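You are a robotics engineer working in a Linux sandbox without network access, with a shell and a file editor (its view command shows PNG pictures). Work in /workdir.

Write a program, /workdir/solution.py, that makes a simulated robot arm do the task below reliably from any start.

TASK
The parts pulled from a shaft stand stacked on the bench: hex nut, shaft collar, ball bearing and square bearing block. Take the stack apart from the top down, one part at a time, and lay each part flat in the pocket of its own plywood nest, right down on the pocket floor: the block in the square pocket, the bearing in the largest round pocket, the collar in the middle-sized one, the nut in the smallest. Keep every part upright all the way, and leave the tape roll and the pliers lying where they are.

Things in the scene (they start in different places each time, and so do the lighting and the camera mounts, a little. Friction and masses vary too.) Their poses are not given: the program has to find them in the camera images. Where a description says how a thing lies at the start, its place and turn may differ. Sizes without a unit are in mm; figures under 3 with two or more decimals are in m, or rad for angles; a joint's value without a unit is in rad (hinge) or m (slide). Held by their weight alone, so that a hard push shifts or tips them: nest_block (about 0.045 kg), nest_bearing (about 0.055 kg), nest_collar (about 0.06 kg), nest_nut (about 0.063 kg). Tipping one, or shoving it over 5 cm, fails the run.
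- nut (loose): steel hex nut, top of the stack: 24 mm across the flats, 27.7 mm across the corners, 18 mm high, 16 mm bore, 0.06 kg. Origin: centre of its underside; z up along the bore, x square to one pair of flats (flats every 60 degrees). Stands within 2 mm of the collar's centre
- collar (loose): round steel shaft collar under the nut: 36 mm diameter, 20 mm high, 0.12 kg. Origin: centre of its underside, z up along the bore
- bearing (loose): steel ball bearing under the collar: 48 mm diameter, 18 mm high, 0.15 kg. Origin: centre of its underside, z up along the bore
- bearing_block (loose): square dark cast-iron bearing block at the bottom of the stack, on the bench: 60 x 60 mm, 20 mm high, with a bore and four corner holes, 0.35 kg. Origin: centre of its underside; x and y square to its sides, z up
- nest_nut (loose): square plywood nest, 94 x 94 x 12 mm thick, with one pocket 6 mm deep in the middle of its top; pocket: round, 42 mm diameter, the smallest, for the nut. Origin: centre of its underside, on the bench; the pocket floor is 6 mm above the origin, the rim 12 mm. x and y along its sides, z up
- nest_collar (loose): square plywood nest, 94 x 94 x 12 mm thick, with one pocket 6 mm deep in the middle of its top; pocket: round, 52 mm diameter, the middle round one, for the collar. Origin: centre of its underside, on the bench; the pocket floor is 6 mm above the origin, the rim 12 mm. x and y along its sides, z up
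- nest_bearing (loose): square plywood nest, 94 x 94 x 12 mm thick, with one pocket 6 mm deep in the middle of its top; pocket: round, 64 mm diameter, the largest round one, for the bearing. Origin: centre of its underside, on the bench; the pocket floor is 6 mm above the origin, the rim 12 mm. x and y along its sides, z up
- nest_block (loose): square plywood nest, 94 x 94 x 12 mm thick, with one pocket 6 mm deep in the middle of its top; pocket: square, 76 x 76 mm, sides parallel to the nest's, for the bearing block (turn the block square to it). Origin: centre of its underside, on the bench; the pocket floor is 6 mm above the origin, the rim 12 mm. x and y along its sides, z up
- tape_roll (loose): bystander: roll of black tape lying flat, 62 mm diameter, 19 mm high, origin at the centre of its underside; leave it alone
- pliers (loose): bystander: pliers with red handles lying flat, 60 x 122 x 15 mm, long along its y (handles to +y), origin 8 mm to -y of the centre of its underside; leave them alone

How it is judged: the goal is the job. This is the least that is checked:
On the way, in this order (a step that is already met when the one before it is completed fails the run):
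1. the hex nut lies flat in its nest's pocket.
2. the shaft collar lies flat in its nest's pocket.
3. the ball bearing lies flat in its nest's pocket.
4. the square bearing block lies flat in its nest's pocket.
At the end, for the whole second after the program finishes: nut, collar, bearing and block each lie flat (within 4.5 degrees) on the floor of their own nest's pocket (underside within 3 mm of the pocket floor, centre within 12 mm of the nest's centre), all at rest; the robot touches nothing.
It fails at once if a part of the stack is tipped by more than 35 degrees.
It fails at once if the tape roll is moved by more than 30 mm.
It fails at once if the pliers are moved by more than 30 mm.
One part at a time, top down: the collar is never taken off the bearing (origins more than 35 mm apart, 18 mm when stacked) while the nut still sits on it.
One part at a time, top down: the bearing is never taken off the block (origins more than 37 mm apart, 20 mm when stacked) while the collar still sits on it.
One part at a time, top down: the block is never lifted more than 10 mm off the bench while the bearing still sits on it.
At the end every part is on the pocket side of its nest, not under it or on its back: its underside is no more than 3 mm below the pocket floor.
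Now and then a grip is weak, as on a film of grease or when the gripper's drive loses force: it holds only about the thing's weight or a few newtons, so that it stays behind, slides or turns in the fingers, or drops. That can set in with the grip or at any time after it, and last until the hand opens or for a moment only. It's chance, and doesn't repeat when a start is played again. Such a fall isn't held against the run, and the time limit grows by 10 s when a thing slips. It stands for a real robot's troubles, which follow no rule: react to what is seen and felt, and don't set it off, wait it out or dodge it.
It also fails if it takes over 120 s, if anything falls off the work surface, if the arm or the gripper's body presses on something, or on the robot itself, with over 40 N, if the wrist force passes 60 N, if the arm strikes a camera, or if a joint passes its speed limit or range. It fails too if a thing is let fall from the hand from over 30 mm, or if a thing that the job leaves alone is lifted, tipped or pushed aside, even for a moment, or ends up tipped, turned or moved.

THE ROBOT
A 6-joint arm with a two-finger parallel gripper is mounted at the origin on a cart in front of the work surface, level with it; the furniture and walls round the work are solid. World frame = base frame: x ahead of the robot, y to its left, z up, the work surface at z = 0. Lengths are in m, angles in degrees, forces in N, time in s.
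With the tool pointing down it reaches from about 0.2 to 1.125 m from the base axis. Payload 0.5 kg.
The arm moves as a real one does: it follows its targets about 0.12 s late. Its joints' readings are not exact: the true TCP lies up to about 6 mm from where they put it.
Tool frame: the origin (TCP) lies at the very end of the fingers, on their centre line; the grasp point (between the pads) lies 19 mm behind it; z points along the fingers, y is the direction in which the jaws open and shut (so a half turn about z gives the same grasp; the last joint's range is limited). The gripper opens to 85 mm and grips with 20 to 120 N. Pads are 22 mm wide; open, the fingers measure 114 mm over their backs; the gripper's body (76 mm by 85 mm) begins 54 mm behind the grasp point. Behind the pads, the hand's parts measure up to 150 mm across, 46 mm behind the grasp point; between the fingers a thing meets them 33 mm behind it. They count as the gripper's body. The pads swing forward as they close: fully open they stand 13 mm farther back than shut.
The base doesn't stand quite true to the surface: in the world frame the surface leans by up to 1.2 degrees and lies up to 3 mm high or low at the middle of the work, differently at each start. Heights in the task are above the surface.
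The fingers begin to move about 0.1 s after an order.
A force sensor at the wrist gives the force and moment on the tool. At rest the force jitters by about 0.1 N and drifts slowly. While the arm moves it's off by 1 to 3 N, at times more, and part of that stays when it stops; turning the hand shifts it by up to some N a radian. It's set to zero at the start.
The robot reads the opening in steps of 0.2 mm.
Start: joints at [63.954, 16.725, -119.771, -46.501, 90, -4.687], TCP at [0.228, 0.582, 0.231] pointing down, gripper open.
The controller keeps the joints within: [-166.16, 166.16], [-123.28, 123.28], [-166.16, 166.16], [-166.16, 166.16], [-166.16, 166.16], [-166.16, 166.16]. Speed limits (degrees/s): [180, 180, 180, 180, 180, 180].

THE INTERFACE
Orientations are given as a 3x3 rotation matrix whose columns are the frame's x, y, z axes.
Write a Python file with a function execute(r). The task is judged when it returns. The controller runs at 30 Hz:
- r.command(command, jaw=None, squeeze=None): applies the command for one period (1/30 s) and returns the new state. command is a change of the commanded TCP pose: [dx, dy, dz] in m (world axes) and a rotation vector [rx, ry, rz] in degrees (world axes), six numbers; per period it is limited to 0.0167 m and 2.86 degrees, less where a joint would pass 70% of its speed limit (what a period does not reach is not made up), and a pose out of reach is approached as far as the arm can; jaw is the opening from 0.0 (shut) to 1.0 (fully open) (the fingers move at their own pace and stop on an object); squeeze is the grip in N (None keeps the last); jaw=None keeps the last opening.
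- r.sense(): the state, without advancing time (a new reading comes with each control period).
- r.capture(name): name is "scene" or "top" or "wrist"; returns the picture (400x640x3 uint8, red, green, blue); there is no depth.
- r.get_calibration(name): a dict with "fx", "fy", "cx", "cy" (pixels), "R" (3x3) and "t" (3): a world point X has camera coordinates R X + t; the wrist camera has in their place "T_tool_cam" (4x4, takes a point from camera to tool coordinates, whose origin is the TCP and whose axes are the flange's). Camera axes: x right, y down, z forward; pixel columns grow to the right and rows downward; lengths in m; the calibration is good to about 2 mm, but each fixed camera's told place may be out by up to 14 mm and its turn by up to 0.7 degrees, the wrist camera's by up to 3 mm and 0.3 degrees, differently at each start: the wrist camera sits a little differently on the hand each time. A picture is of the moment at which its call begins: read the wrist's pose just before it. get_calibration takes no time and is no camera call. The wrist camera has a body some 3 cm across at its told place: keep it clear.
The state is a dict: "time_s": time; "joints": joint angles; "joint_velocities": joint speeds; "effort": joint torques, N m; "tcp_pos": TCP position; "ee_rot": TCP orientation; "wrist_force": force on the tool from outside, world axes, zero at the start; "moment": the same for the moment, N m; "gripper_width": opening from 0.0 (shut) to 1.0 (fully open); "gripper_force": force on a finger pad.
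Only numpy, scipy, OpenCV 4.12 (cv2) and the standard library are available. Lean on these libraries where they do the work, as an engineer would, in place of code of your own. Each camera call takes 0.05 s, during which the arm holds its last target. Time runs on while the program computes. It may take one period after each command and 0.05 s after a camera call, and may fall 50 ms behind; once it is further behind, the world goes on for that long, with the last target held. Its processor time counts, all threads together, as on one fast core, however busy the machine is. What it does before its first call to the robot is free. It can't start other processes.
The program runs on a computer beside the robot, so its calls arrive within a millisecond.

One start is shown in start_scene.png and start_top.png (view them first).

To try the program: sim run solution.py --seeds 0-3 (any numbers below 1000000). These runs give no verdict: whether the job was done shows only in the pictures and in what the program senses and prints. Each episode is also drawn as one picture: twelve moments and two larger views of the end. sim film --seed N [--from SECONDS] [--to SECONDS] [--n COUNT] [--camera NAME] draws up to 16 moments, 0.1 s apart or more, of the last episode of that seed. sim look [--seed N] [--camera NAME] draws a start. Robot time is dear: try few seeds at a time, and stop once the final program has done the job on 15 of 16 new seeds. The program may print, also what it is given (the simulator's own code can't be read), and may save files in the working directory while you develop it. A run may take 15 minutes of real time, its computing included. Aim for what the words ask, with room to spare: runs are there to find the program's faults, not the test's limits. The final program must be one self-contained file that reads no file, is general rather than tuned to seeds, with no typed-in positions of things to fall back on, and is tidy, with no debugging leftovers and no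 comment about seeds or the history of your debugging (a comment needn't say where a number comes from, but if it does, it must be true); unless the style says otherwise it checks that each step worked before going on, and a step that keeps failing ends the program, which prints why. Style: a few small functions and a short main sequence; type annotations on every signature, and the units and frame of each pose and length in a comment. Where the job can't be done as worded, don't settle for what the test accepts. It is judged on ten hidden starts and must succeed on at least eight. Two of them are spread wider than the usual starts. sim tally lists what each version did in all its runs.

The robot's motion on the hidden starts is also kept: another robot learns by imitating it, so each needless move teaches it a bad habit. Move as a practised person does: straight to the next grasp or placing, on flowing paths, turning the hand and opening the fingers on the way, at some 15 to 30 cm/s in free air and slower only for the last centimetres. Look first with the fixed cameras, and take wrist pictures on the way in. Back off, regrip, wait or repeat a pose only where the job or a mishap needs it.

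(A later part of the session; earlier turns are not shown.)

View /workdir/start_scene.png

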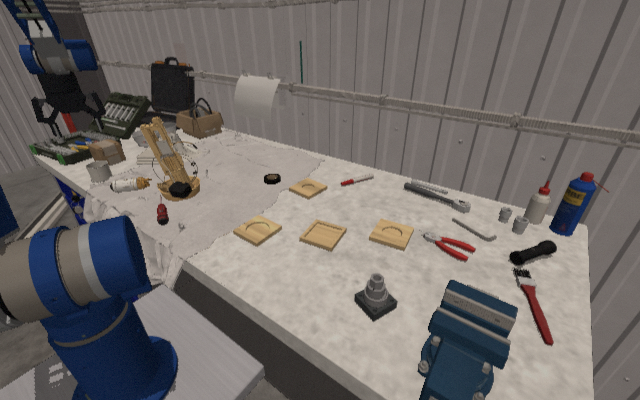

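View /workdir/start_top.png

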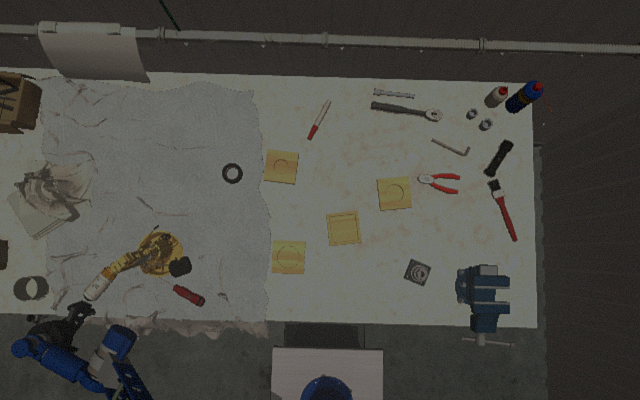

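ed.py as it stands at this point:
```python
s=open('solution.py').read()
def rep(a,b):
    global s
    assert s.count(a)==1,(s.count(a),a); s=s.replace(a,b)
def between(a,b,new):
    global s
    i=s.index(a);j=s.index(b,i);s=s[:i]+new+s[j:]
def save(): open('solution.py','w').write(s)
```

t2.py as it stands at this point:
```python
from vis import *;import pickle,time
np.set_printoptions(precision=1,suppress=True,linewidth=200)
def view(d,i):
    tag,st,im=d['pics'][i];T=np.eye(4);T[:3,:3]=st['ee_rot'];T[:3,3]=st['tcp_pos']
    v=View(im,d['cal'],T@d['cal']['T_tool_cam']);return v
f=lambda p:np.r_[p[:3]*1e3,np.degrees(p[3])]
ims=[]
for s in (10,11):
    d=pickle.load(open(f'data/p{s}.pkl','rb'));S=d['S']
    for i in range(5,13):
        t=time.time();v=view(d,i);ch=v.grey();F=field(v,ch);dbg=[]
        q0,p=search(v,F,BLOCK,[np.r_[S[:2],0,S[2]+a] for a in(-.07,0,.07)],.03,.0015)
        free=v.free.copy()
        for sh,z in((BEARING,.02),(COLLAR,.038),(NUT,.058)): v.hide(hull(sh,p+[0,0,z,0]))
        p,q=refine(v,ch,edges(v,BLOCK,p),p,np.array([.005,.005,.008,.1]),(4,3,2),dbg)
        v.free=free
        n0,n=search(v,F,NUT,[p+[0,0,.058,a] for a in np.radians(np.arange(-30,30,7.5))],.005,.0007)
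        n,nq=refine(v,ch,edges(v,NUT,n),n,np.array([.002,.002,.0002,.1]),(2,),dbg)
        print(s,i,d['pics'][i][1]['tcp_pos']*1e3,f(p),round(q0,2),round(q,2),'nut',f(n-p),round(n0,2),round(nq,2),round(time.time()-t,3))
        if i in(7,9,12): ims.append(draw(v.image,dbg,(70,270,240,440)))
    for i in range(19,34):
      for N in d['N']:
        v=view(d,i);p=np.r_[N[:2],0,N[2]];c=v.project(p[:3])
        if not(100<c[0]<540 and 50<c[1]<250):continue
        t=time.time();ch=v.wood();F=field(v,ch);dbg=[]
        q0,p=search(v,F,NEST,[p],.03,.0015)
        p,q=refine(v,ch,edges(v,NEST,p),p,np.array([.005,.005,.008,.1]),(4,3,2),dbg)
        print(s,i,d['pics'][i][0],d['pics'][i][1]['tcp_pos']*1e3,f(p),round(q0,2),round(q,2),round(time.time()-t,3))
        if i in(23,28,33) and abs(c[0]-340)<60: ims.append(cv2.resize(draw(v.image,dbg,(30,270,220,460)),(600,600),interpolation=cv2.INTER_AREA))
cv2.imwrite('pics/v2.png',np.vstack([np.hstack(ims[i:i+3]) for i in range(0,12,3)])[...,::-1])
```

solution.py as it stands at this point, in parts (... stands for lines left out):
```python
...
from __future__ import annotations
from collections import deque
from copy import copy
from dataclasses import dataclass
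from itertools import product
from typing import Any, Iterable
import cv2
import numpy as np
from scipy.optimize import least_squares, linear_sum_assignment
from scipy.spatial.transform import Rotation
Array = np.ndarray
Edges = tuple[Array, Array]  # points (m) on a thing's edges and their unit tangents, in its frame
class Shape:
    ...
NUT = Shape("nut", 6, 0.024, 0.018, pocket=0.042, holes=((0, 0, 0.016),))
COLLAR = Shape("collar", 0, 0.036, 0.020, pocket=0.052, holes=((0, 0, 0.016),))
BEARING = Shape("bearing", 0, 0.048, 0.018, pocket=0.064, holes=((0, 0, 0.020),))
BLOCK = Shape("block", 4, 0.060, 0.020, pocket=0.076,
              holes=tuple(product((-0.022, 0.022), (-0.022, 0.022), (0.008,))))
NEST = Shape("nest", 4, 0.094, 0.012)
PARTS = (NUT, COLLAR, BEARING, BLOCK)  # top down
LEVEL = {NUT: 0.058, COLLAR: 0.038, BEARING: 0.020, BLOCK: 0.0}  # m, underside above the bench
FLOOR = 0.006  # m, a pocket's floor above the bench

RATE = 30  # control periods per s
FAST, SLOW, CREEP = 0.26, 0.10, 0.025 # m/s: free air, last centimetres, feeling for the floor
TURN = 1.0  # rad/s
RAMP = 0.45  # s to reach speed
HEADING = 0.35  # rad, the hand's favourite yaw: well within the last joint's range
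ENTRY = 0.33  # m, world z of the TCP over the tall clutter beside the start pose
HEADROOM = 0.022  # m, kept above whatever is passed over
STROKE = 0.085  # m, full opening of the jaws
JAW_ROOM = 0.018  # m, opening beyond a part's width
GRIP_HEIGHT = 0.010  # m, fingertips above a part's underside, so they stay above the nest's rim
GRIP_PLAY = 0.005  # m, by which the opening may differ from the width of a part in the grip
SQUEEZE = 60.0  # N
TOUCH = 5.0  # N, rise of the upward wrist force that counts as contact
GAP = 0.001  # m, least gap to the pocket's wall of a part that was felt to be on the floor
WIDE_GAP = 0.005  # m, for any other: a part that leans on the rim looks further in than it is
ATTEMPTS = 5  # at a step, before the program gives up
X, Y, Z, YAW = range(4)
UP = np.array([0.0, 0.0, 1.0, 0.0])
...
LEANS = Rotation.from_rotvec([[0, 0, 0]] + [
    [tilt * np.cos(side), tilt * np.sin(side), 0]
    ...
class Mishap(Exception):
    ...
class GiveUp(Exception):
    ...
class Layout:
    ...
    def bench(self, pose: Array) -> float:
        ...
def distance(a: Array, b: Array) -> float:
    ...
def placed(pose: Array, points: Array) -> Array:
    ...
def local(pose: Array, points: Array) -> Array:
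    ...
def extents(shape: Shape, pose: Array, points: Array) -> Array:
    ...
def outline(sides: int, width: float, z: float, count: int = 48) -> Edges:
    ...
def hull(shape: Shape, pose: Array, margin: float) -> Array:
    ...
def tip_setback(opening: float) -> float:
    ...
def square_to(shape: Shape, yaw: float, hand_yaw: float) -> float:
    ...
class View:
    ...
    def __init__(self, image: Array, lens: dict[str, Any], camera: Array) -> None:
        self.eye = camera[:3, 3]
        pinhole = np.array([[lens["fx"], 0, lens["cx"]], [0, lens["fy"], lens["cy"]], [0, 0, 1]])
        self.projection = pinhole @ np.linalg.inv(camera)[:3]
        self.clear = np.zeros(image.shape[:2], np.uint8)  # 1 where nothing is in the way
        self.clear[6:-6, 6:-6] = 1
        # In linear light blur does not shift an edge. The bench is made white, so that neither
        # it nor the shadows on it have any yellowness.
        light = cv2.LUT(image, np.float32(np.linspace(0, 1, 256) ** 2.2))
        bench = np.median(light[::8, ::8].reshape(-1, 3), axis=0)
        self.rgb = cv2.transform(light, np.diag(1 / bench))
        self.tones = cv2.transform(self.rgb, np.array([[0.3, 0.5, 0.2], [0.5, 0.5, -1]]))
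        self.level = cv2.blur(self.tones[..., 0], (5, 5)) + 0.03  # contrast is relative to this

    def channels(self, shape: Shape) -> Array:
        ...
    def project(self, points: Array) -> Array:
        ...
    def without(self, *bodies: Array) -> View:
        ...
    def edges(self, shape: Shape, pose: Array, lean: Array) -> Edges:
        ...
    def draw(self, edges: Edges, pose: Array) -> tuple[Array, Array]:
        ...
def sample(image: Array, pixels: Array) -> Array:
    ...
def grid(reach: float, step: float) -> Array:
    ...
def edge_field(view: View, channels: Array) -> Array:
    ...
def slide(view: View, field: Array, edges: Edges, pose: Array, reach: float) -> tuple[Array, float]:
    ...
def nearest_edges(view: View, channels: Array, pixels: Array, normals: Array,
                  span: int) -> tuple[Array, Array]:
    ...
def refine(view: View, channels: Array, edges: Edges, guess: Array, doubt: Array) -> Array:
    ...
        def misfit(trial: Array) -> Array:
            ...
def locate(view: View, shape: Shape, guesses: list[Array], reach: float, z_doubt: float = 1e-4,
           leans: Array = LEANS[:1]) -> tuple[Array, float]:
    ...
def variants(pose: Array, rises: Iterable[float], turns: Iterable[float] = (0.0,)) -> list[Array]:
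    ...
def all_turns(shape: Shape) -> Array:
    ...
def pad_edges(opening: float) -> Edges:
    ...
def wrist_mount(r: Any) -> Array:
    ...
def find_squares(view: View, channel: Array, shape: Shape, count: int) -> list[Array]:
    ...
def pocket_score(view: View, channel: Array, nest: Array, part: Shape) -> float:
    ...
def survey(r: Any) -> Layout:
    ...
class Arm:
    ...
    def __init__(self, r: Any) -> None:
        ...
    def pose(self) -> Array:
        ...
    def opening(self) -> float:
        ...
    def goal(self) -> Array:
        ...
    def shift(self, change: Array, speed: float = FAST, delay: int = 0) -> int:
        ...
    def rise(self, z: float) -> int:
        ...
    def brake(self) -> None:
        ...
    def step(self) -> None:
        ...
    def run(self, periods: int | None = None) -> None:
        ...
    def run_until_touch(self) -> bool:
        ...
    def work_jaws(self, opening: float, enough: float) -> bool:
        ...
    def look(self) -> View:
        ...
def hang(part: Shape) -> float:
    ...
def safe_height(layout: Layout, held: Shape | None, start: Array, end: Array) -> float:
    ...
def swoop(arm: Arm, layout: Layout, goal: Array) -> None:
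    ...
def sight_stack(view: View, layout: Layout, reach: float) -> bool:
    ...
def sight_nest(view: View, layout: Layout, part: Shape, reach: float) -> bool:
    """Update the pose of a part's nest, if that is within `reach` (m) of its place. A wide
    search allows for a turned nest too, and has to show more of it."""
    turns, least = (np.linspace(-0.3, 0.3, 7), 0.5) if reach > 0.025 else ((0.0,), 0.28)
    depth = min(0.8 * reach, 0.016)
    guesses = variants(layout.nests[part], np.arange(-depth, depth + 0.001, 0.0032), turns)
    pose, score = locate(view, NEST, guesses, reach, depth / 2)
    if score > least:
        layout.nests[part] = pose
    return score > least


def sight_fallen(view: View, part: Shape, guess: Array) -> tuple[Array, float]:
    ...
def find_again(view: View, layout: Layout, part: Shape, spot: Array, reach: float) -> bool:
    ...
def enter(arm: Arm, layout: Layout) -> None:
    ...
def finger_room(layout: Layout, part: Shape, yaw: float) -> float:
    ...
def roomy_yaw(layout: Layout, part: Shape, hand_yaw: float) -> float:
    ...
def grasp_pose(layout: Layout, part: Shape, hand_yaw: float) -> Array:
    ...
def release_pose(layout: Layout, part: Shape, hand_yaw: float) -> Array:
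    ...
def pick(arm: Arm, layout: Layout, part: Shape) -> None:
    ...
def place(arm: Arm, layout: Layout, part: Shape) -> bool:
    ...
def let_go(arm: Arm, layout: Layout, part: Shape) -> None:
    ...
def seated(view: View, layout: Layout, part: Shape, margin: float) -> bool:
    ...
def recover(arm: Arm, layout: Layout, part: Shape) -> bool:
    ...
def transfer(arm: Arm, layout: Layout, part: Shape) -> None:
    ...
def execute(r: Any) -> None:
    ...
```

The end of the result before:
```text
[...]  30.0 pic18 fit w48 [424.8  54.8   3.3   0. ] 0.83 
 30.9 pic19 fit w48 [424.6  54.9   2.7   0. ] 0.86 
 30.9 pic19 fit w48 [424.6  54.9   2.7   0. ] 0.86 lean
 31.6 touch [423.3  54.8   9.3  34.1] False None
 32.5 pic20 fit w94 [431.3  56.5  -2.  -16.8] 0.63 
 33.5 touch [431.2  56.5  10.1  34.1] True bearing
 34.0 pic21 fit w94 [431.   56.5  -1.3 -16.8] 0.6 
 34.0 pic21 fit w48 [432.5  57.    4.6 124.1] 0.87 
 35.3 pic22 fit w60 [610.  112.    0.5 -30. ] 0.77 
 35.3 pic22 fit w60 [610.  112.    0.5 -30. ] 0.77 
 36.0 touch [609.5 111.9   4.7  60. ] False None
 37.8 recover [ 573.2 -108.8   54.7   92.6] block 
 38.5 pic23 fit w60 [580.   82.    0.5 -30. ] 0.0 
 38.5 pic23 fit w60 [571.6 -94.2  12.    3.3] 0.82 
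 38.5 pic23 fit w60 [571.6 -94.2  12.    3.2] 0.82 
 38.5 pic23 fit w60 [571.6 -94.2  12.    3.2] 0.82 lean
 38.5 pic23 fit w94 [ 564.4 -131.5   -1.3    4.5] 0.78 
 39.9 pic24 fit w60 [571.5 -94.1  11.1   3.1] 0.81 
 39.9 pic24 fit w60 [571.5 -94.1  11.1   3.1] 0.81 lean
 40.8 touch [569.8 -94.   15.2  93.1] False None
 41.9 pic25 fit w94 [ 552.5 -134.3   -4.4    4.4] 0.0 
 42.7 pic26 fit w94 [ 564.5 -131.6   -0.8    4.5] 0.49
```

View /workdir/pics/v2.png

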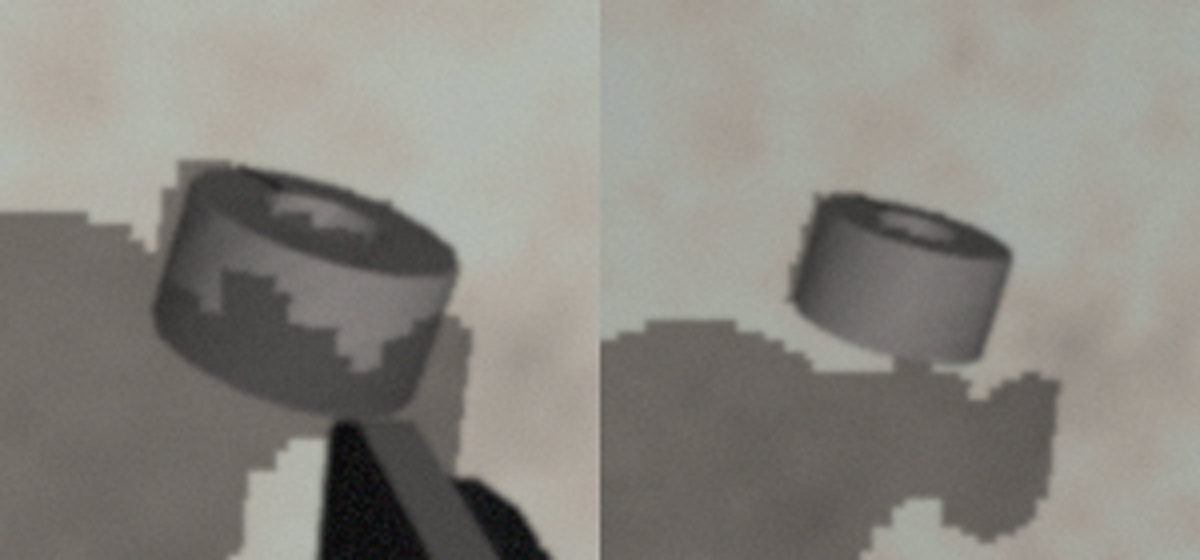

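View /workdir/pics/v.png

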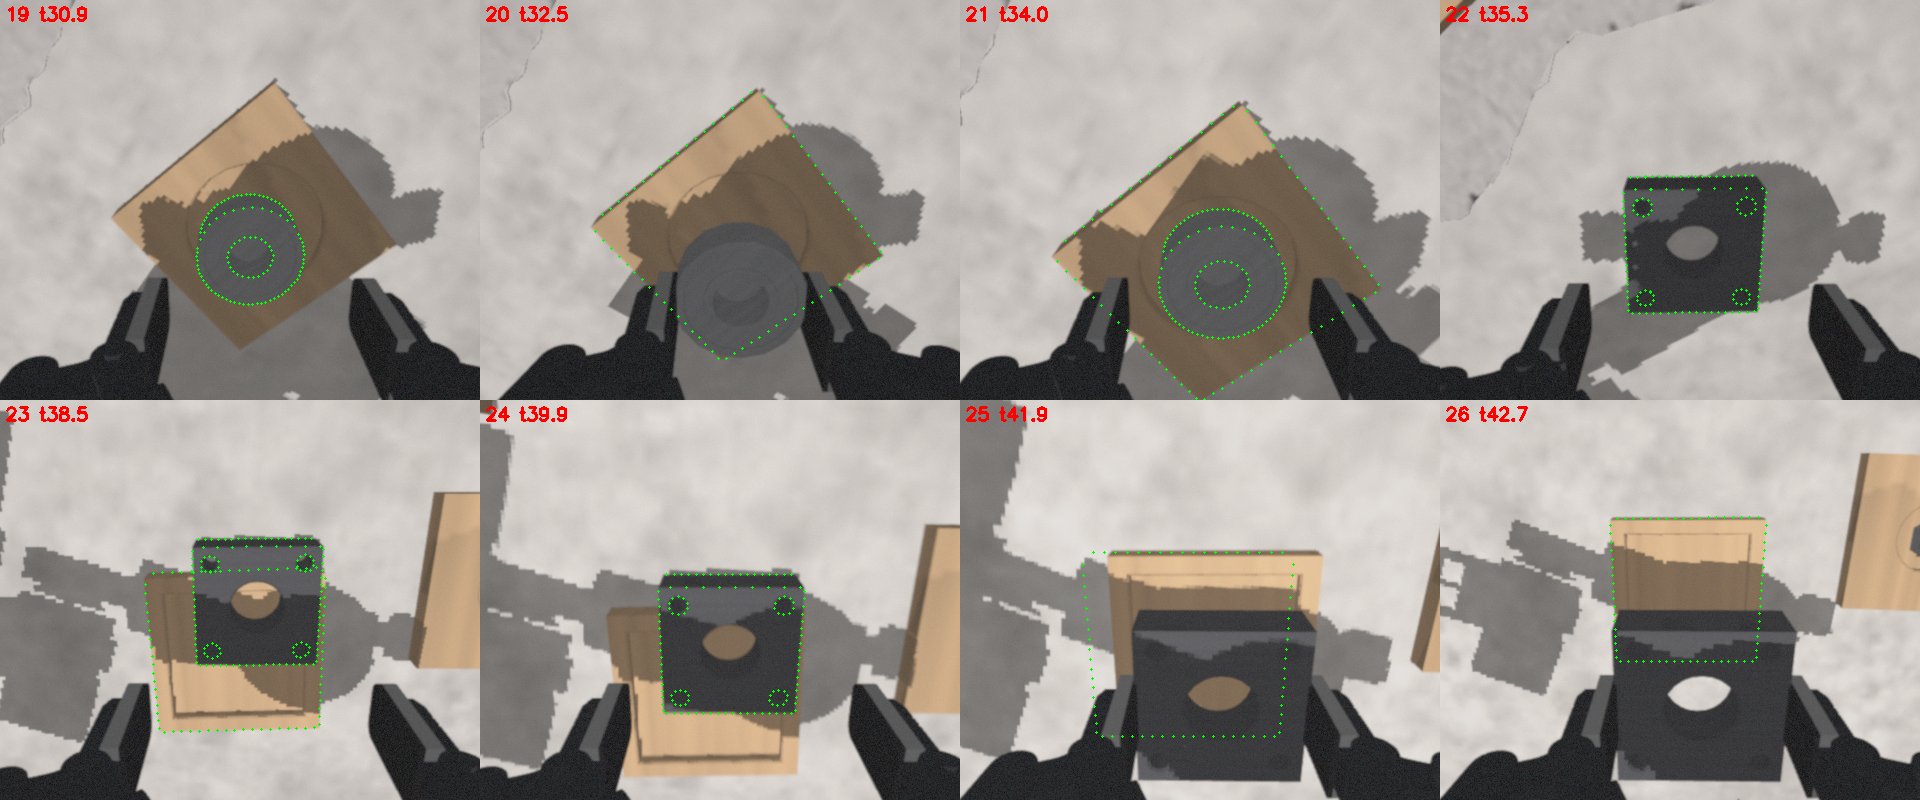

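```bash
cd /workdir && cat t6.py; cat > t11.py <<'E'
import pickle,numpy as np,cv2
from solution import *
np.set_printoptions(precision=1,suppress=True,linewidth=200)
mm=lambda p:np.r_[p[:3]*1e3,np.degrees(p[3])]
d=pickle.load(open('data/r18.pkl','rb'))
rec=[e for e in d['ev'] if e[0]=='recover'][-1]
class R:
    def __init__(s,i): s.i=i
    def sense(s): return d['pics'][s.i][1]
    def capture(s,n): return d['pics'][s.i][2]
    def get_calibration(s,n): return d['cal'][n]
out=[]
for i in (25,26):
    a=Arm.__new__(Arm);a.r=R(i);a.mount=rec[7];a.held=BLOCK
    v=a.look();ch=v.channels(NEST);f=edge_field(v,ch)
    g=np.array([.5644,-.1315,-.0013,np.radians(4.5)])
    for gg in variants(g,np.arange(-.016,.017,.0032)):
        p,s=slide(v,f,v.edges(NEST,gg,LEANS[0]),gg,.02);print(mm(p),round(s,2))
    out.append(np.hstack([(ch[...,1]-.3)/.32*255,v.clear*255,np.linalg.norm(f,axis=2)*255]))
cv2.imwrite('pics/v2.png',np.vstack(out).astype('u1'))
E
python3 t11.py
```

View /workdir/pics/v2.png

```text
# offline: block and nest fits from perturbed guesses, against the consensus of each run
import pickle,numpy as np,cv2,time,sys,glob,solution as S
from solution import *
np.set_printoptions(precision=1,suppress=True,linewidth=200)
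class R:
    def __init__(s,d):s.d=d
    def capture(s,n):return s.d['pics'][s.i][2]
    def get_calibration(s,n):return s.d['cal'][n]
    def sense(s):return s.d['pics'][s.i][1]
rng=np.random.default_rng(0);EB=[];EF=[];EN=[];T=[]
for f in sorted(glob.glob('data/r*.pkl')):
    d=pickle.load(open(f,'rb'));r=R(d);r.i=1;arm=Arm(r)
    B=[e for e in d['ev'] if e[0]=='fit' and e[1]>=2 and .055<e[7]<.07];B=[e for e in B if distance(e[3],B[0][3])<.008 and abs(e[3][3]-B[0][3][3])<.1]
    if len(B)<4: continue
    ref=np.median([e[3] for e in B[1:]],0);seen=set()
    for e in B:
        if e[1] in seen: continue
        seen.add(e[1]);r.i=e[1];arm.held=None;v=arm.look()
        for k in range(1):
            g=ref+rng.uniform(-1,1,4)*([.02,.02,.012,.06] if e[1]==2 else [.004,.004,.008,.01])
            L=Layout({BLOCK:g},{},{BLOCK});t=time.time();ok=sight_stack(v,L,.04 if e[1]==2 else .008);T.append(time.time()-t)
            (EF if e[1]==2 else EB).append((L.parts[BLOCK]-ref)[:3]*1e3)
            if abs(L.parts[BLOCK]-ref)[2]>(.002 if e[1]>2 else .005):print(f,e[1],ok,(L.parts[BLOCK]-ref)[:3]*1e3)
    for e in d['ev']:
        if e[0]=='fit' and e[1]>2 and e[7]>.08 and d['log'][e[2]-1][1]['jaw']==0:
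            r.i=e[1];w=r.sense()['gripper_width']*.085;arm.held=min(PARTS,key=lambda p:abs(p.width-w));v=arm.look();O=[]
            for k in range(12):
                L=Layout({},{NUT:e[3]+rng.uniform(-1,1,4)*[.012,.012,.012,.025]},set());ok=sight_nest(v,L,NUT,.02);O.append(L.nests[NUT][:3]*1e3)
            O=np.array(O);x=O-np.median(np.vstack([O,e[3][:3]*1e3]),0);EN+=list(x)
            if abs(x).max()>1.5:print(f,e[1],'nest',arm.held.name,x.ravel())
for n,E in(('near',EB),('far',EF),('nest',EN)):print(n,len(E),'mean',np.mean(E,0),'sd',np.std(E,0),'max',np.abs(E).max(0))
print(np.max(T),np.median(T))
[ 584.4 -134.2  -17.3    4.5] 0.0
[ 579.1 -134.2  -14.1    4.5] 0.0
[ 568.4 -134.2  -10.9    4.5] 0.0
[ 563.1 -134.2   -7.7    4.5] 0.0
[ 552.4 -134.2   -4.5    4.5] 0.0
[ 557.7 -134.2   -1.3    4.5] 0.0
[ 547.1 -134.2    1.9    4.5] 0.0
[ 577.7 -130.2    5.1    4.5] 0.0
[ 583.1 -128.8    8.3    4.5] 0.0
[ 572.4 -130.2   11.5    4.5] 0.0
[ 567.1 -128.8   14.7    4.5] 0.0
[ 563.1 -134.2  -17.3    4.5] 0.38
[ 563.1 -134.2  -14.1    4.5] 0.38
[ 564.4 -132.8  -10.9    4.5] 0.38
[ 564.4 -132.8   -7.7    4.5] 0.45
[ 564.4 -131.5   -4.5    4.5] 0.49
[ 564.4 -131.5   -1.3    4.5] 0.5
[ 564.4 -131.5    1.9    4.5] 0.49
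[ 564.4 -131.5    5.1    4.5] 0.44
[ 564.4 -130.2    8.3    4.5] 0.37
[ 565.7 -130.2   11.5    4.5] 0.36
[ 560.4 -130.2   14.7    4.5] 0.35
```

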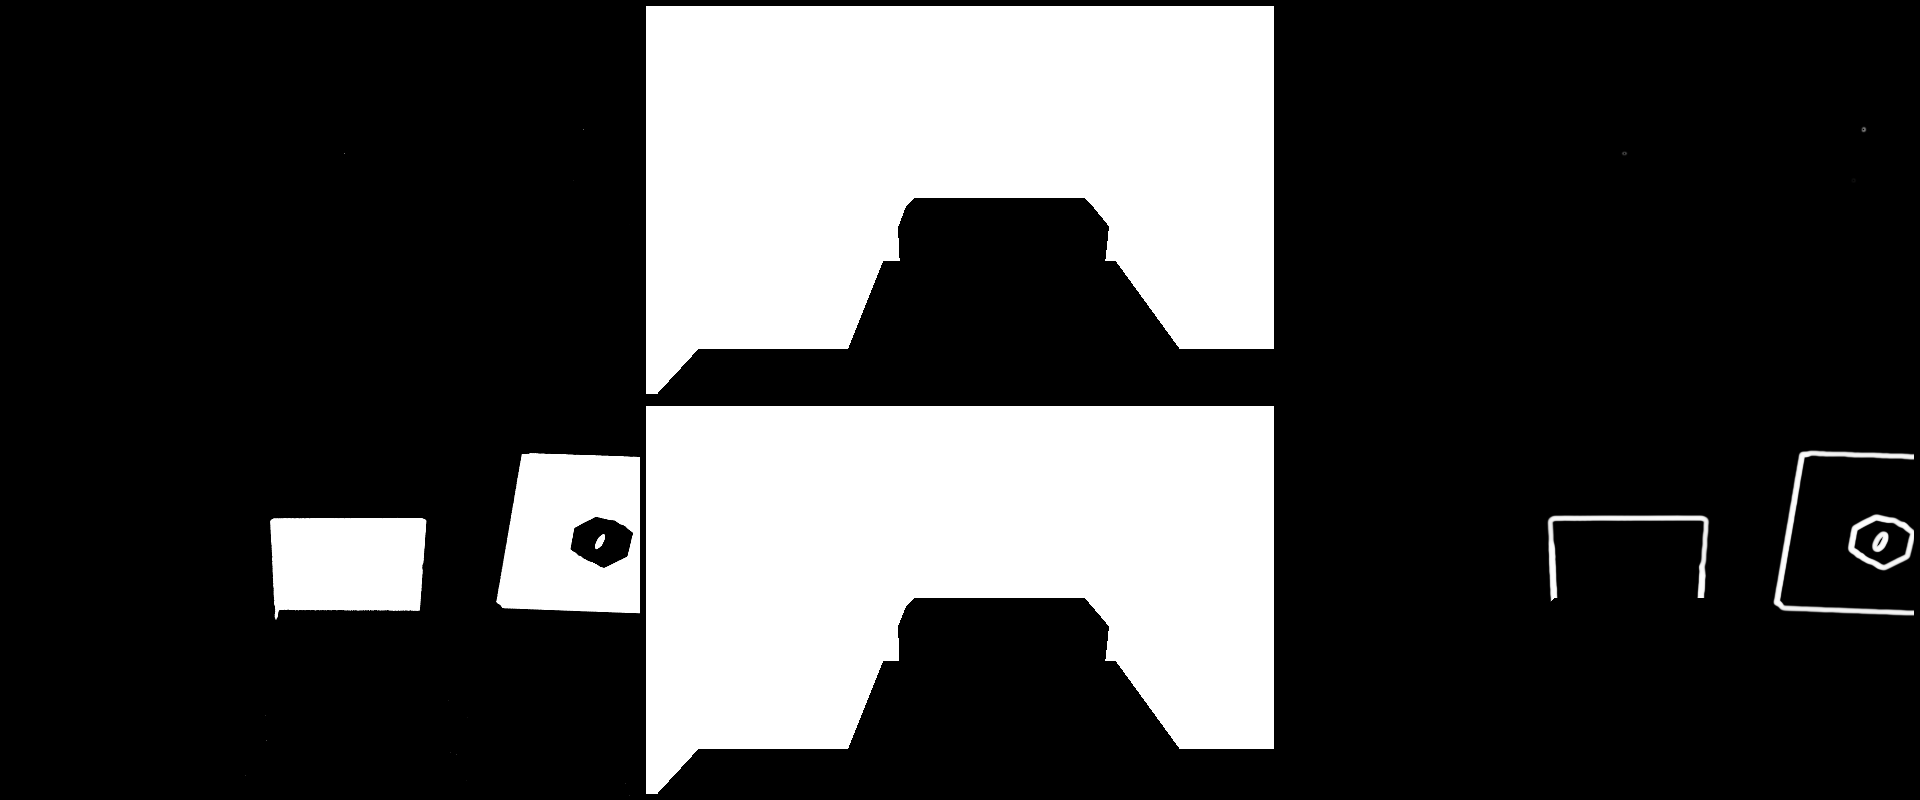

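```bash
cd /workdir && cat > t12.py <<'E'
import pickle,numpy as np,cv2,glob
np.set_printoptions(precision=2,suppress=True,linewidth=200)
lut=np.float32(np.linspace(0,1,256)**2.2)
yel=lambda b:((b[0]+b[1])/2-b[2])/b.mean()
def old(p): return np.median(p,0)
def new(p): return np.median(p[p[:,2]>=np.quantile(p[:,2],.6)],0)
def new2(p): return np.median(p[p[:,2]>=np.median(p[:,2])],0)
for f in sorted(glob.glob('data/r*.pkl')):
    d=pickle.load(open(f,'rb'));P=[cv2.LUT(p[2],lut)[::8,::8].reshape(-1,3) for p in d['pics']]
    print(f,len(P),end=' ')
    for fn in (old,new,new2):
        B=np.array([fn(p) for p in P]);y=np.array([yel(b) for b in B]);l=B.mean(1)
        print(f'| top y{y[0]:.2f} l{l[0]:.2f}; wrist y {y[1:].min():.2f}..{y[1:].max():.2f} l {l[1:].min():.2f}..{l[1:].max():.2f}',end=' ')
    print()
E
python3 t12.py; cat t3.py; cat t10.py
```

```text
data/r0.pkl 15 | top y0.29 l0.10; wrist y -0.02..0.03 l 0.14..0.45 | top y0.09 l0.22; wrist y -0.03..0.00 l 0.32..0.49 | top y0.09 l0.21; wrist y -0.03..-0.01 l 0.31..0.49 
data/r1.pkl 23 | top y0.45 l0.10; wrist y 0.11..0.17 l 0.18..0.45 | top y0.23 l0.21; wrist y 0.11..0.13 l 0.33..0.54 | top y0.23 l0.20; wrist y 0.11..0.14 l 0.33..0.51 
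data/r10.pkl 24 | top y0.33 l0.11; wrist y 0.11..0.24 l 0.15..0.41 | top y0.14 l0.25; wrist y 0.10..0.12 l 0.33..0.48 | top y0.13 l0.23; wrist y 0.10..0.12 l 0.33..0.47 
data/r11.pkl 24 | top y0.25 l0.08; wrist y 0.01..0.07 l 0.20..0.45 | top y0.08 l0.20; wrist y 0.02..0.04 l 0.33..0.60 | top y0.08 l0.20; wrist y 0.03..0.04 l 0.32..0.57 
data/r12.pkl 25 | top y0.26 l0.10; wrist y -0.05..0.03 l 0.21..0.67 | top y0.02 l0.25; wrist y -0.05..-0.02 l 0.42..0.70 | top y0.02 l0.24; wrist y -0.06..0.00 l 0.42..0.70 
data/r13.pkl 25 | top y0.24 l0.10; wrist y -0.01..0.06 l 0.18..0.60 | top y0.08 l0.22; wrist y -0.01..0.01 l 0.43..0.66 | top y0.06 l0.21; wrist y -0.01..0.01 l 0.41..0.65 
data/r14.pkl 15 | top y0.33 l0.11; wrist y 0.04..0.27 l 0.14..0.48 | top y0.11 l0.24; wrist y 0.04..0.06 l 0.31..0.56 | top y0.12 l0.22; wrist y 0.04..0.12 l 0.30..0.56 
data/r15.pkl 15 | top y0.23 l0.13; wrist y -0.06..0.02 l 0.16..0.46 | top y0.03 l0.24; wrist y -0.06..-0.04 l 0.29..0.49 | top y0.03 l0.24; wrist y -0.07..-0.02 l 0.29..0.49 
data/r16.pkl 15 | top y0.24 l0.13; wrist y -0.06..0.07 l 0.16..0.47 | top y-0.01 l0.25; wrist y -0.07..-0.05 l 0.31..0.50 | top y-0.01 l0.24; wrist y -0.07..-0.03 l 0.31..0.50 
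data/r17.pkl 13 | top y0.47 l0.08; wrist y 0.10..0.17 l 0.18..0.40 | top y0.20 l0.16; wrist y 0.09..0.11 l 0.36..0.57 | top y0.20 l0.16; wrist y 0.10..0.12 l 0.35..0.53 
data/r18.pkl 27 | top y0.33 l0.07; wrist y 0.08..0.71 l 0.15..0.50 | top y0.15 l0.20; wrist y 0.07..0.11 l 0.32..0.61 | top y0.14 l0.19; wrist y 0.08..0.11 l 0.31..0.60 
data/r2.pkl 17 | top y0.23 l0.08; wrist y 0.02..0.10 l 0.16..0.48 | top y0.13 l0.24; wrist y 0.02..0.04 l 0.30..0.53 | top y0.13 l0.23; wrist y 0.02..0.05 l 0.30..0.52 
data/r3.pkl 16 | top y0.30 l0.09; wrist y 0.03..0.10 l 0.18..0.67 | top y0.05 l0.22; wrist y 0.03..0.06 l 0.45..0.72 | top y0.05 l0.21; wrist y 0.03..0.06 l 0.44..0.72 
data/r4.pkl 5 | top y0.23 l0.14; wrist y -0.07..0.00 l 0.17..0.33 | top y-0.02 l0.26; wrist y -0.09..-0.07 l 0.31..0.51 | top y-0.02 l0.25; wrist y -0.09..-0.07 l 0.30..0.48 
data/r5.pkl 25 | top y0.28 l0.11; wrist y -0.11..-0.04 l 0.21..0.69 | top y-0.07 l0.24; wrist y -0.13..-0.07 l 0.42..0.70 | top y-0.06 l0.24; wrist y -0.13..-0.07 l 0.41..0.70 
data/r6.pkl 14 | top y0.20 l0.09; wrist y -0.02..0.05 l 0.14..0.29 | top y0.00 l0.18; wrist y -0.02..-0.01 l 0.27..0.43 | top y0.00 l0.18; wrist y -0.02..-0.01 l 0.27..0.41 
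data/r7.pkl 23 | top y0.27 l0.09; wrist y -0.03..0.04 l 0.15..0.48 | top y0.03 l0.18; wrist y -0.03..-0.01 l 0.31..0.56 | top y0.03 l0.17; wrist y -0.03..-0.01 l 0.31..0.53 
data/r8.pkl 27 | top y0.34 l0.12; wrist y -0.17..-0.07 l 0.19..0.58 | top y-0.09 l0.26; wrist y -0.16..-0.10 l 0.37..0.68 | top y-0.07 l0.25; wrist y -0.16..-0.10 l 0.37..0.67 
data/r9.pkl 27 | top y0.19 l0.11; wrist y -0.03..0.03 l 0.17..0.43 | top y0.03 l0.24; wrist y -0.04..-0.02 l 0.29..0.51 | top y0.04 l0.23; wrist y -0.04..-0.02 l 0.28..0.49 
import pickle,time,numpy as np,solution as S
np.set_printoptions(precision=2,suppress=True,linewidth=200)
class R:
    def __init__(s,d):s.d=d
    def capture(s,n):return s.d[n]
    def get_calibration(s,n):return s.d['cal_'+n]
    def sense(s):return s.d['state']
src=open('solution.py').read().replace("        if best[cell] < 0.3:","        if len(poses)==0: LOG.append(shape.name)\n        LOG.append(round(float(best[cell]),2))\n        if best[cell] < 0.3:").replace("    return poses\n","    LOG.append(('next',round(float(best.max()),2)))\n    return poses\n").replace("    order = linear","    LOG.append(np.sort(scores,0)[[-1,-2]].ravel())\n    order = linear")
S.LOG=[];exec(src,S.__dict__)
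for s in range(20):
    d=pickle.load(open(f'data/s{s}.pkl','rb'));S.LOG.clear();t=time.time();L=S.survey(R(d));m=S.wrist_mount(R(d))
    print(s,round(time.time()-t,2),*S.LOG,(m-d['cal_wrist']['T_tool_cam'])[:3,3]*1e3)
import pickle,numpy as np,cv2,solution as S
rng=np.random.default_rng(1)
class R:
    def __init__(s,d,im=None):s.d=d;s.im=im
    def capture(s,n):return s.d[n] if s.im is None else s.im
    def get_calibration(s,n):return s.d['cal_'+n]
bad=0;n=0
for s in range(20):
    d=pickle.load(open(f'data/s{s}.pkl','rb'));L=S.survey(R(d))
    for k in range(6):
        g=np.exp(rng.uniform(-.6,.45));c=rng.uniform(.88,1.12,3);h=rng.uniform(0,.25);sg=rng.uniform(0,3)
        im=d['top']*(1-h)+h*110;im=np.clip(cv2.GaussianBlur(im,(0,0),rng.uniform(.1,.7))*g*c+rng.normal(0,sg,im.shape),0,255).astype('u1');n+=1
        try:
            M=S.survey(R(d,im));e=max([S.distance(M.nests[p],L.nests[p]) for p in S.PARTS]+[S.distance(M.parts[S.BLOCK],L.parts[S.BLOCK])])
        except S.GiveUp as x: e=9;print(x)
        if e>.006: bad+=1;print(s,round(g,2),c.round(2),round(h,2),round(sg,1),round(e,3))
print(bad,n)
```

```bash
cd /workdir && cp solution.py v12.py && echo BEFORE && python3 t3.py > b3.txt; python3 t6.py | tail -12; 
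python3 - <<'E'
from ed import *
rep('''        # In linear light blur does not shift an edge. The bench is made white, so that neither
        # it nor the shadows on it have any yellowness.
        light = cv2.LUT(image, np.float32(np.linspace(0, 1, 256) ** 2.2))
        bench = np.median(light[::8, ::8].reshape(-1, 3), axis=0)
''','''        # In linear light blur does not shift an edge. The bench, which has the most blue in it,
        # is made white, so that neither it nor the shadows on it have any yellowness.
        light = cv2.LUT(image, np.float32(np.linspace(0, 1, 256) ** 2.2))
        colours = light[::8, ::8].reshape(-1, 3)
        bench = np.median(colours[colours[:, 2] >= np.quantile(colours[:, 2], 0.6)], axis=0)
''')
rep("7), 0.5) if reach > 0.025","7), 0.38) if reach > 0.025")
rep("0.10, 0.025 # m/s","0.10, 0.025  # m/s")
save()
E
echo AFTER; python3 t3.py > a3.txt; python3 t6.py | tail -12; paste -d'\n' b3.txt a3.txt; python3 t10.py; python3 t11.py | head -11
```

```text
BEFORE
data/r1.pkl 17 nest block [  6.8  -0.   35.5  -0.2   9.7  -5.1   6.8  -0.   35.5  -3.5 -14.2  -6.6   6.8  -0.   35.5   0.7   8.5   0.    6.8   0.   35.5  -1.3 -11.1   2.3  -4.7 -15.7 -11.    0.    9.4  -3.8  -0.    9.4  -3.9
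  -0.5  10.1  -6.6]
data/r1.pkl 21 nest block [ -6.7 -13.9 -23.2  -2.7   8.5 -17.8   1.6   0.   17.7   1.6  -0.   17.7  -6.  -12.7 -19.5   1.6   0.   17.7  -2.7   8.4 -17.1   1.6   0.   17.7  -4.9 -10.9 -14.1   1.6   0.   17.7  -4.   -9.3  -9.5
   1.6  -0.   17.7]
data/r18.pkl 25 nest block [ -1.    5.9   3.8   5.6  -8.9  13.8   3.5 -11.7  -5.6 -10.6 -11.   -6.8   6.    4.   10.1 -10.4  -6.1  13.4   4.9  11.4  13.4  -2.2   0.9  -7.3   0.8  -6.5  -0.4  -0.8  10.3  -3.4  10.9   3.3   0.
  -9.7  -4.5  -8. ]
near 75 mean [0.1 0.2 0. ] sd [0.6 1.1 0.3] max [3.4 6.5 1. ]
far 17 mean [ 0.5 -0.4  0.8] sd [0.3 0.5 1. ] max [1.1 1.7 2.3]
nest 888 mean [-0.  -0.   0.2] sd [1.  1.7 3.3] max [10.9 15.7 35.5]
0.08436799049377441 0.01813220977783203
AFTER
data/r1.pkl 17 nest block [  6.8  -0.   35.5  -0.2   9.7  -5.1   6.8  -0.   35.5  -3.5 -14.2  -6.6   6.8   0.   35.5   0.7   8.5   0.    6.8   0.   35.5  -1.3 -11.1   2.3  -4.6 -15.6 -11.   -3.8 -14.5  -7.5   0.    9.4  -3.9
  -0.5  10.1  -6.6]
data/r1.pkl 21 nest block [ -6.7 -13.9 -23.2  -2.8   8.5 -17.8   1.6   0.   17.7   1.6   0.   17.7  -6.  -12.7 -19.5   1.6   0.   17.7  -2.7   8.3 -17.1   1.6  -0.   17.7  -4.9 -10.9 -14.1   1.6   0.   17.7  -4.   -9.3  -9.5
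   1.6  -0.   17.7]
data/r18.pkl 25 nest block [ -0.    0.    0.    0.    0.    0.    0.    0.    0.   -4.8  -6.3 -27.2   0.    0.    0.   -1.7  -2.2  -9.6   0.    0.    0.   -0.    0.    0.    0.    0.   -0.    0.   -0.    0.    0.   -0.   -0.
  -5.4  -7.1 -30.8]
near 75 mean [0.1 0.2 0. ] sd [0.6 1.1 0.3] max [3.4 6.5 1. ]
far 17 mean [ 0.5 -0.4  0.8] sd [0.3 0.5 1. ] max [1.1 1.7 2.1]
nest 888 mean [-0.  -0.1  0. ] sd [0.7 1.5 3.5] max [ 6.8 15.6 35.5]
0.07107686996459961 0.016771554946899414
0 0.22 block 1.0 ('next', 0.36) nest 1.0 1.0 0.99 0.95 ('next', 0.21) [0.1  0.11 0.14 0.09 0.02 0.01 0.02 0.01] [ 2.2  -1.03  0.63]
0 0.22 block 1.0 ('next', 0.36) nest 1.0 1.0 0.99 0.95 ('next', 0.21) [0.1  0.11 0.13 0.09 0.02 0.01 0.02 0.01] [ 2.18 -1.02  0.66]
1 0.21 block 1.0 ('next', 0.34) nest 1.0 0.98 0.98 0.92 ('next', 0.23) [0.14 0.15 0.15 0.12 0.01 0.07 0.01 0.02] [1.72 1.84 0.37]
1 0.22 block 1.0 ('next', 0.48) nest 1.0 0.98 0.98 0.92 ('next', 0.18) [0.15 0.15 0.15 0.12 0.01 0.07 0.01 0.02] [1.72 1.84 0.37]
2 0.21 block 0.98 ('next', 0.39) nest 1.0 1.0 1.0 0.99 ('next', 0.28) [0.13 0.13 0.14 0.15 0.   0.03 0.   0.02] [ 2.91 -0.62 -0.59]
2 0.21 block 0.98 ('next', 0.43) nest 1.0 1.0 1.0 0.98 ('next', 0.23) [0.13 0.13 0.15 0.15 0.   0.02 0.   0.02] [ 2.94 -0.62 -0.63]
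3 0.21 block 1.0 ('next', 0.4) nest 1.0 1.0 1.0 0.95 ('next', 0.18) [0.13 0.12 0.13 0.09 0.01 0.01 0.03 0.02] [ 0.24 -0.38  1.36]
3 0.22 block 1.0 ('next', 0.5) nest 1.0 1.0 0.99 0.94 ('next', 0.17) [0.13 0.11 0.13 0.09 0.01 0.01 0.04 0.02] [ 0.24 -0.38  1.36]
4 0.23 block 1.0 ('next', 0.47) nest 0.99 0.97 0.87 0.85 ('next', 0.28) [0.13 0.12 0.11 0.11 0.01 0.03 0.01 0.  ] [ 0.09 -0.22 -2.56]
4 0.23 block 1.0 ('next', 0.5) nest 0.99 0.97 0.87 0.85 ('next', 0.27) [0.13 0.12 0.11 0.11 0.02 0.03 0.01 0.  ] [ 0.09 -0.22 -2.56]
5 0.23 block 1.0 ('next', 0.45) nest 1.0 1.0 1.0 0.99 ('next', 0.17) [0.08 0.12 0.16 0.12 0.   0.01 0.   0.03] [-1.41 -0.95 -1.61]
5 0.23 block 1.0 ('next', 0.54) nest 1.0 1.0 1.0 0.99 ('next', 0.16) [0.08 0.12 0.15 0.13 0.01 0.01 0.   0.02] [-1.41 -0.95 -1.61]
6 0.22 block 0.94 ('next', 0.37) nest 0.97 0.9 0.89 0.87 ('next', 0.23) [0.1  0.1  0.1  0.09 0.01 0.01 0.02 0.02] [ 0.74 -1.04  1.81]
6 0.22 block 0.94 ('next', 0.36) nest 0.97 0.9 0.89 0.87 ('next', 0.23) [0.1  0.1  0.1  0.1  0.01 0.01 0.02 0.02] [ 0.73 -1.05  1.83]
7 0.23 block 1.0 ('next', 0.58) nest 1.0 1.0 0.97 0.96 ('next', 0.22) [0.12 0.16 0.13 0.16 0.02 0.01 0.01 0.01] [0.73 0.62 0.5 ]
7 0.21 block 1.0 ('next', 0.59) nest 1.0 1.0 0.97 0.95 ('next', 0.18) [0.12 0.16 0.13 0.16 0.02 0.01 0.01 0.01] [0.73 0.62 0.5 ]
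8 0.22 block 1.0 ('next', 0.47) nest 1.0 1.0 1.0 0.97 ('next', 0.32) [0.13 0.13 0.12 0.1  0.   0.02 0.03 0.02] [1.54 0.81 0.35]
8 0.22 block 1.0 ('next', 0.56) nest 1.0 1.0 1.0 0.97 ('next', 0.27) [0.13 0.13 0.12 0.1  0.01 0.03 0.03 0.02] [1.53 0.82 0.37]
9 0.22 block 1.0 ('next', 0.43) nest 1.0 1.0 1.0 0.99 ('next', 0.24) [0.14 0.14 0.14 0.14 0.08 0.02 0.   0.01] [ 0.41 -1.39  0.69]
9 0.2 block 1.0 ('next', 0.51) nest 1.0 1.0 1.0 0.99 ('next', 0.21) [0.14 0.13 0.14 0.14 0.08 0.02 0.   0.01] [ 0.41 -1.39  0.69]
10 0.22 block 1.0 ('next', 0.39) nest 0.96 0.92 0.91 0.87 ('next', 0.17) [0.1  0.08 0.09 0.09 0.02 0.02 0.01 0.01] [ 2.41  1.73 -1.69]
10 0.2 block 1.0 ('next', 0.4) nest 0.96 0.91 0.91 0.86 ('next', 0.16) [0.1  0.08 0.09 0.09 0.01 0.02 0.01 0.01] [ 2.41  1.73 -1.69]
11 0.23 block 1.0 ('next', 0.44) nest 1.0 1.0 0.97 0.93 ('next', 0.22) [0.16 0.14 0.18 0.14 0.02 0.09 0.01 0.06] [ 2.88 -1.13 -0.78]
11 0.21 block 1.0 ('next', 0.38) nest 1.0 1.0 0.96 0.93 ('next', 0.23) [0.16 0.14 0.17 0.13 0.02 0.09 0.01 0.07] [ 2.89 -1.13 -0.8 ]
12 0.22 block 1.0 ('next', 0.4) nest 1.0 0.97 0.96 0.91 ('next', 0.15) [0.13 0.14 0.12 0.11 0.03 0.01 0.01 0.04] [-0.7   0.01  1.97]
12 0.22 block 1.0 ('next', 0.45) nest 1.0 0.97 0.95 0.91 ('next', 0.13) [0.12 0.14 0.12 0.11 0.02 0.01 0.01 0.04] [-0.7   0.01  1.97]
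13 0.23 block 1.0 ('next', 0.4) nest 0.94 0.9 0.88 0.86 ('next', 0.17) [0.12 0.1  0.1  0.09 0.04 0.02 0.   0.  ] [ 0.6  -1.74  1.15]
13 0.21 block 1.0 ('next', 0.34) nest 0.93 0.89 0.87 0.85 ('next', 0.16) [0.12 0.11 0.1  0.09 0.03 0.01 0.   0.  ] [ 0.62 -1.73  1.12]
14 0.22 block 1.0 ('next', 0.43) nest 1.0 0.99 0.96 0.92 ('next', 0.25) [0.14 0.13 0.11 0.14 0.03 0.02 0.02 0.01] [ 1.58 -0.93  0.69]
14 0.2 block 1.0 ('next', 0.57) nest 1.0 0.99 0.96 0.92 ('next', 0.21) [0.13 0.12 0.11 0.14 0.03 0.01 0.01 0.01] [ 1.57 -0.92  0.7 ]
15 0.22 block 1.0 ('next', 0.32) nest 1.0 0.98 0.93 0.89 ('next', 0.1) [0.11 0.1  0.13 0.12 0.01 0.01 0.08 0.03] [0.13 2.53 1.61]
15 0.2 block 0.98 ('next', 0.32) nest 1.0 0.98 0.93 0.89 ('next', 0.1) [0.11 0.11 0.13 0.12 0.01 0.01 0.07 0.03] [0.13 2.53 1.61]
16 0.23 block 1.0 ('next', 0.41) nest 1.0 1.0 1.0 0.98 ('next', 0.2) [0.17 0.18 0.13 0.13 0.01 0.   0.04 0.04] [2.13 0.29 1.44]
16 0.2 block 1.0 ('next', 0.5) nest 1.0 1.0 1.0 0.98 ('next', 0.19) [0.16 0.18 0.13 0.13 0.01 0.   0.03 0.04] [2.13 0.29 1.44]
17 0.21 block 1.0 ('next', 0.33) nest 0.99 0.98 0.9 0.89 ('next', 0.13) [0.12 0.13 0.1  0.1  0.01 0.   0.01 0.02] [-1.09  0.27  1.61]
17 0.21 block 1.0 ('next', 0.3) nest 0.98 0.98 0.89 0.88 ('next', 0.13) [0.12 0.12 0.1  0.1  0.01 0.   0.01 0.02] [-1.09  0.27  1.61]
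18 0.21 block 1.0 ('next', 0.48) nest 1.0 1.0 0.98 0.91 ('next', 0.37) [0.14 0.11 0.11 0.13 0.05 0.01 0.01 0.01] [ 2.04 -0.68  2.27]
18 0.2 block 1.0 ('next', 0.52) nest 1.0 0.99 0.98 0.91 ('next', 0.28) [0.14 0.11 0.11 0.13 0.05 0.01 0.01 0.01] [ 2.04 -0.68  2.26]
19 0.21 block 1.0 ('next', 0.47) nest 1.0 1.0 0.93 0.9 ('next', 0.17) [0.11 0.11 0.11 0.13 0.01 0.01 0.03 0.06] [ 1.59  1.32 -0.31]
19 0.21 block 1.0 ('next', 0.59) nest 1.0 1.0 0.92 0.9 ('next', 0.16) [0.11 0.11 0.11 0.14 0.01 0.01 0.03 0.04] [ 1.59  1.32 -0.31]
0 120
[ 561.7 -135.5  -17.3    4.5] 0.4
[ 561.7 -135.5  -14.1    4.5] 0.38
[ 563.1 -134.2  -10.9    4.5] 0.38
[ 563.1 -134.2   -7.7    4.5] 0.38
[ 564.4 -132.8   -4.5    4.5] 0.4
[ 564.4 -131.5   -1.3    4.5] 0.44
[ 564.4 -131.5    1.9    4.5] 0.41
[ 565.7 -130.2    5.1    4.5] 0.36
[ 565.7 -130.2    8.3    4.5] 0.36
[ 567.1 -128.8   11.5    4.5] 0.35
[ 567.1 -128.8   14.7    4.5] 0.35
```

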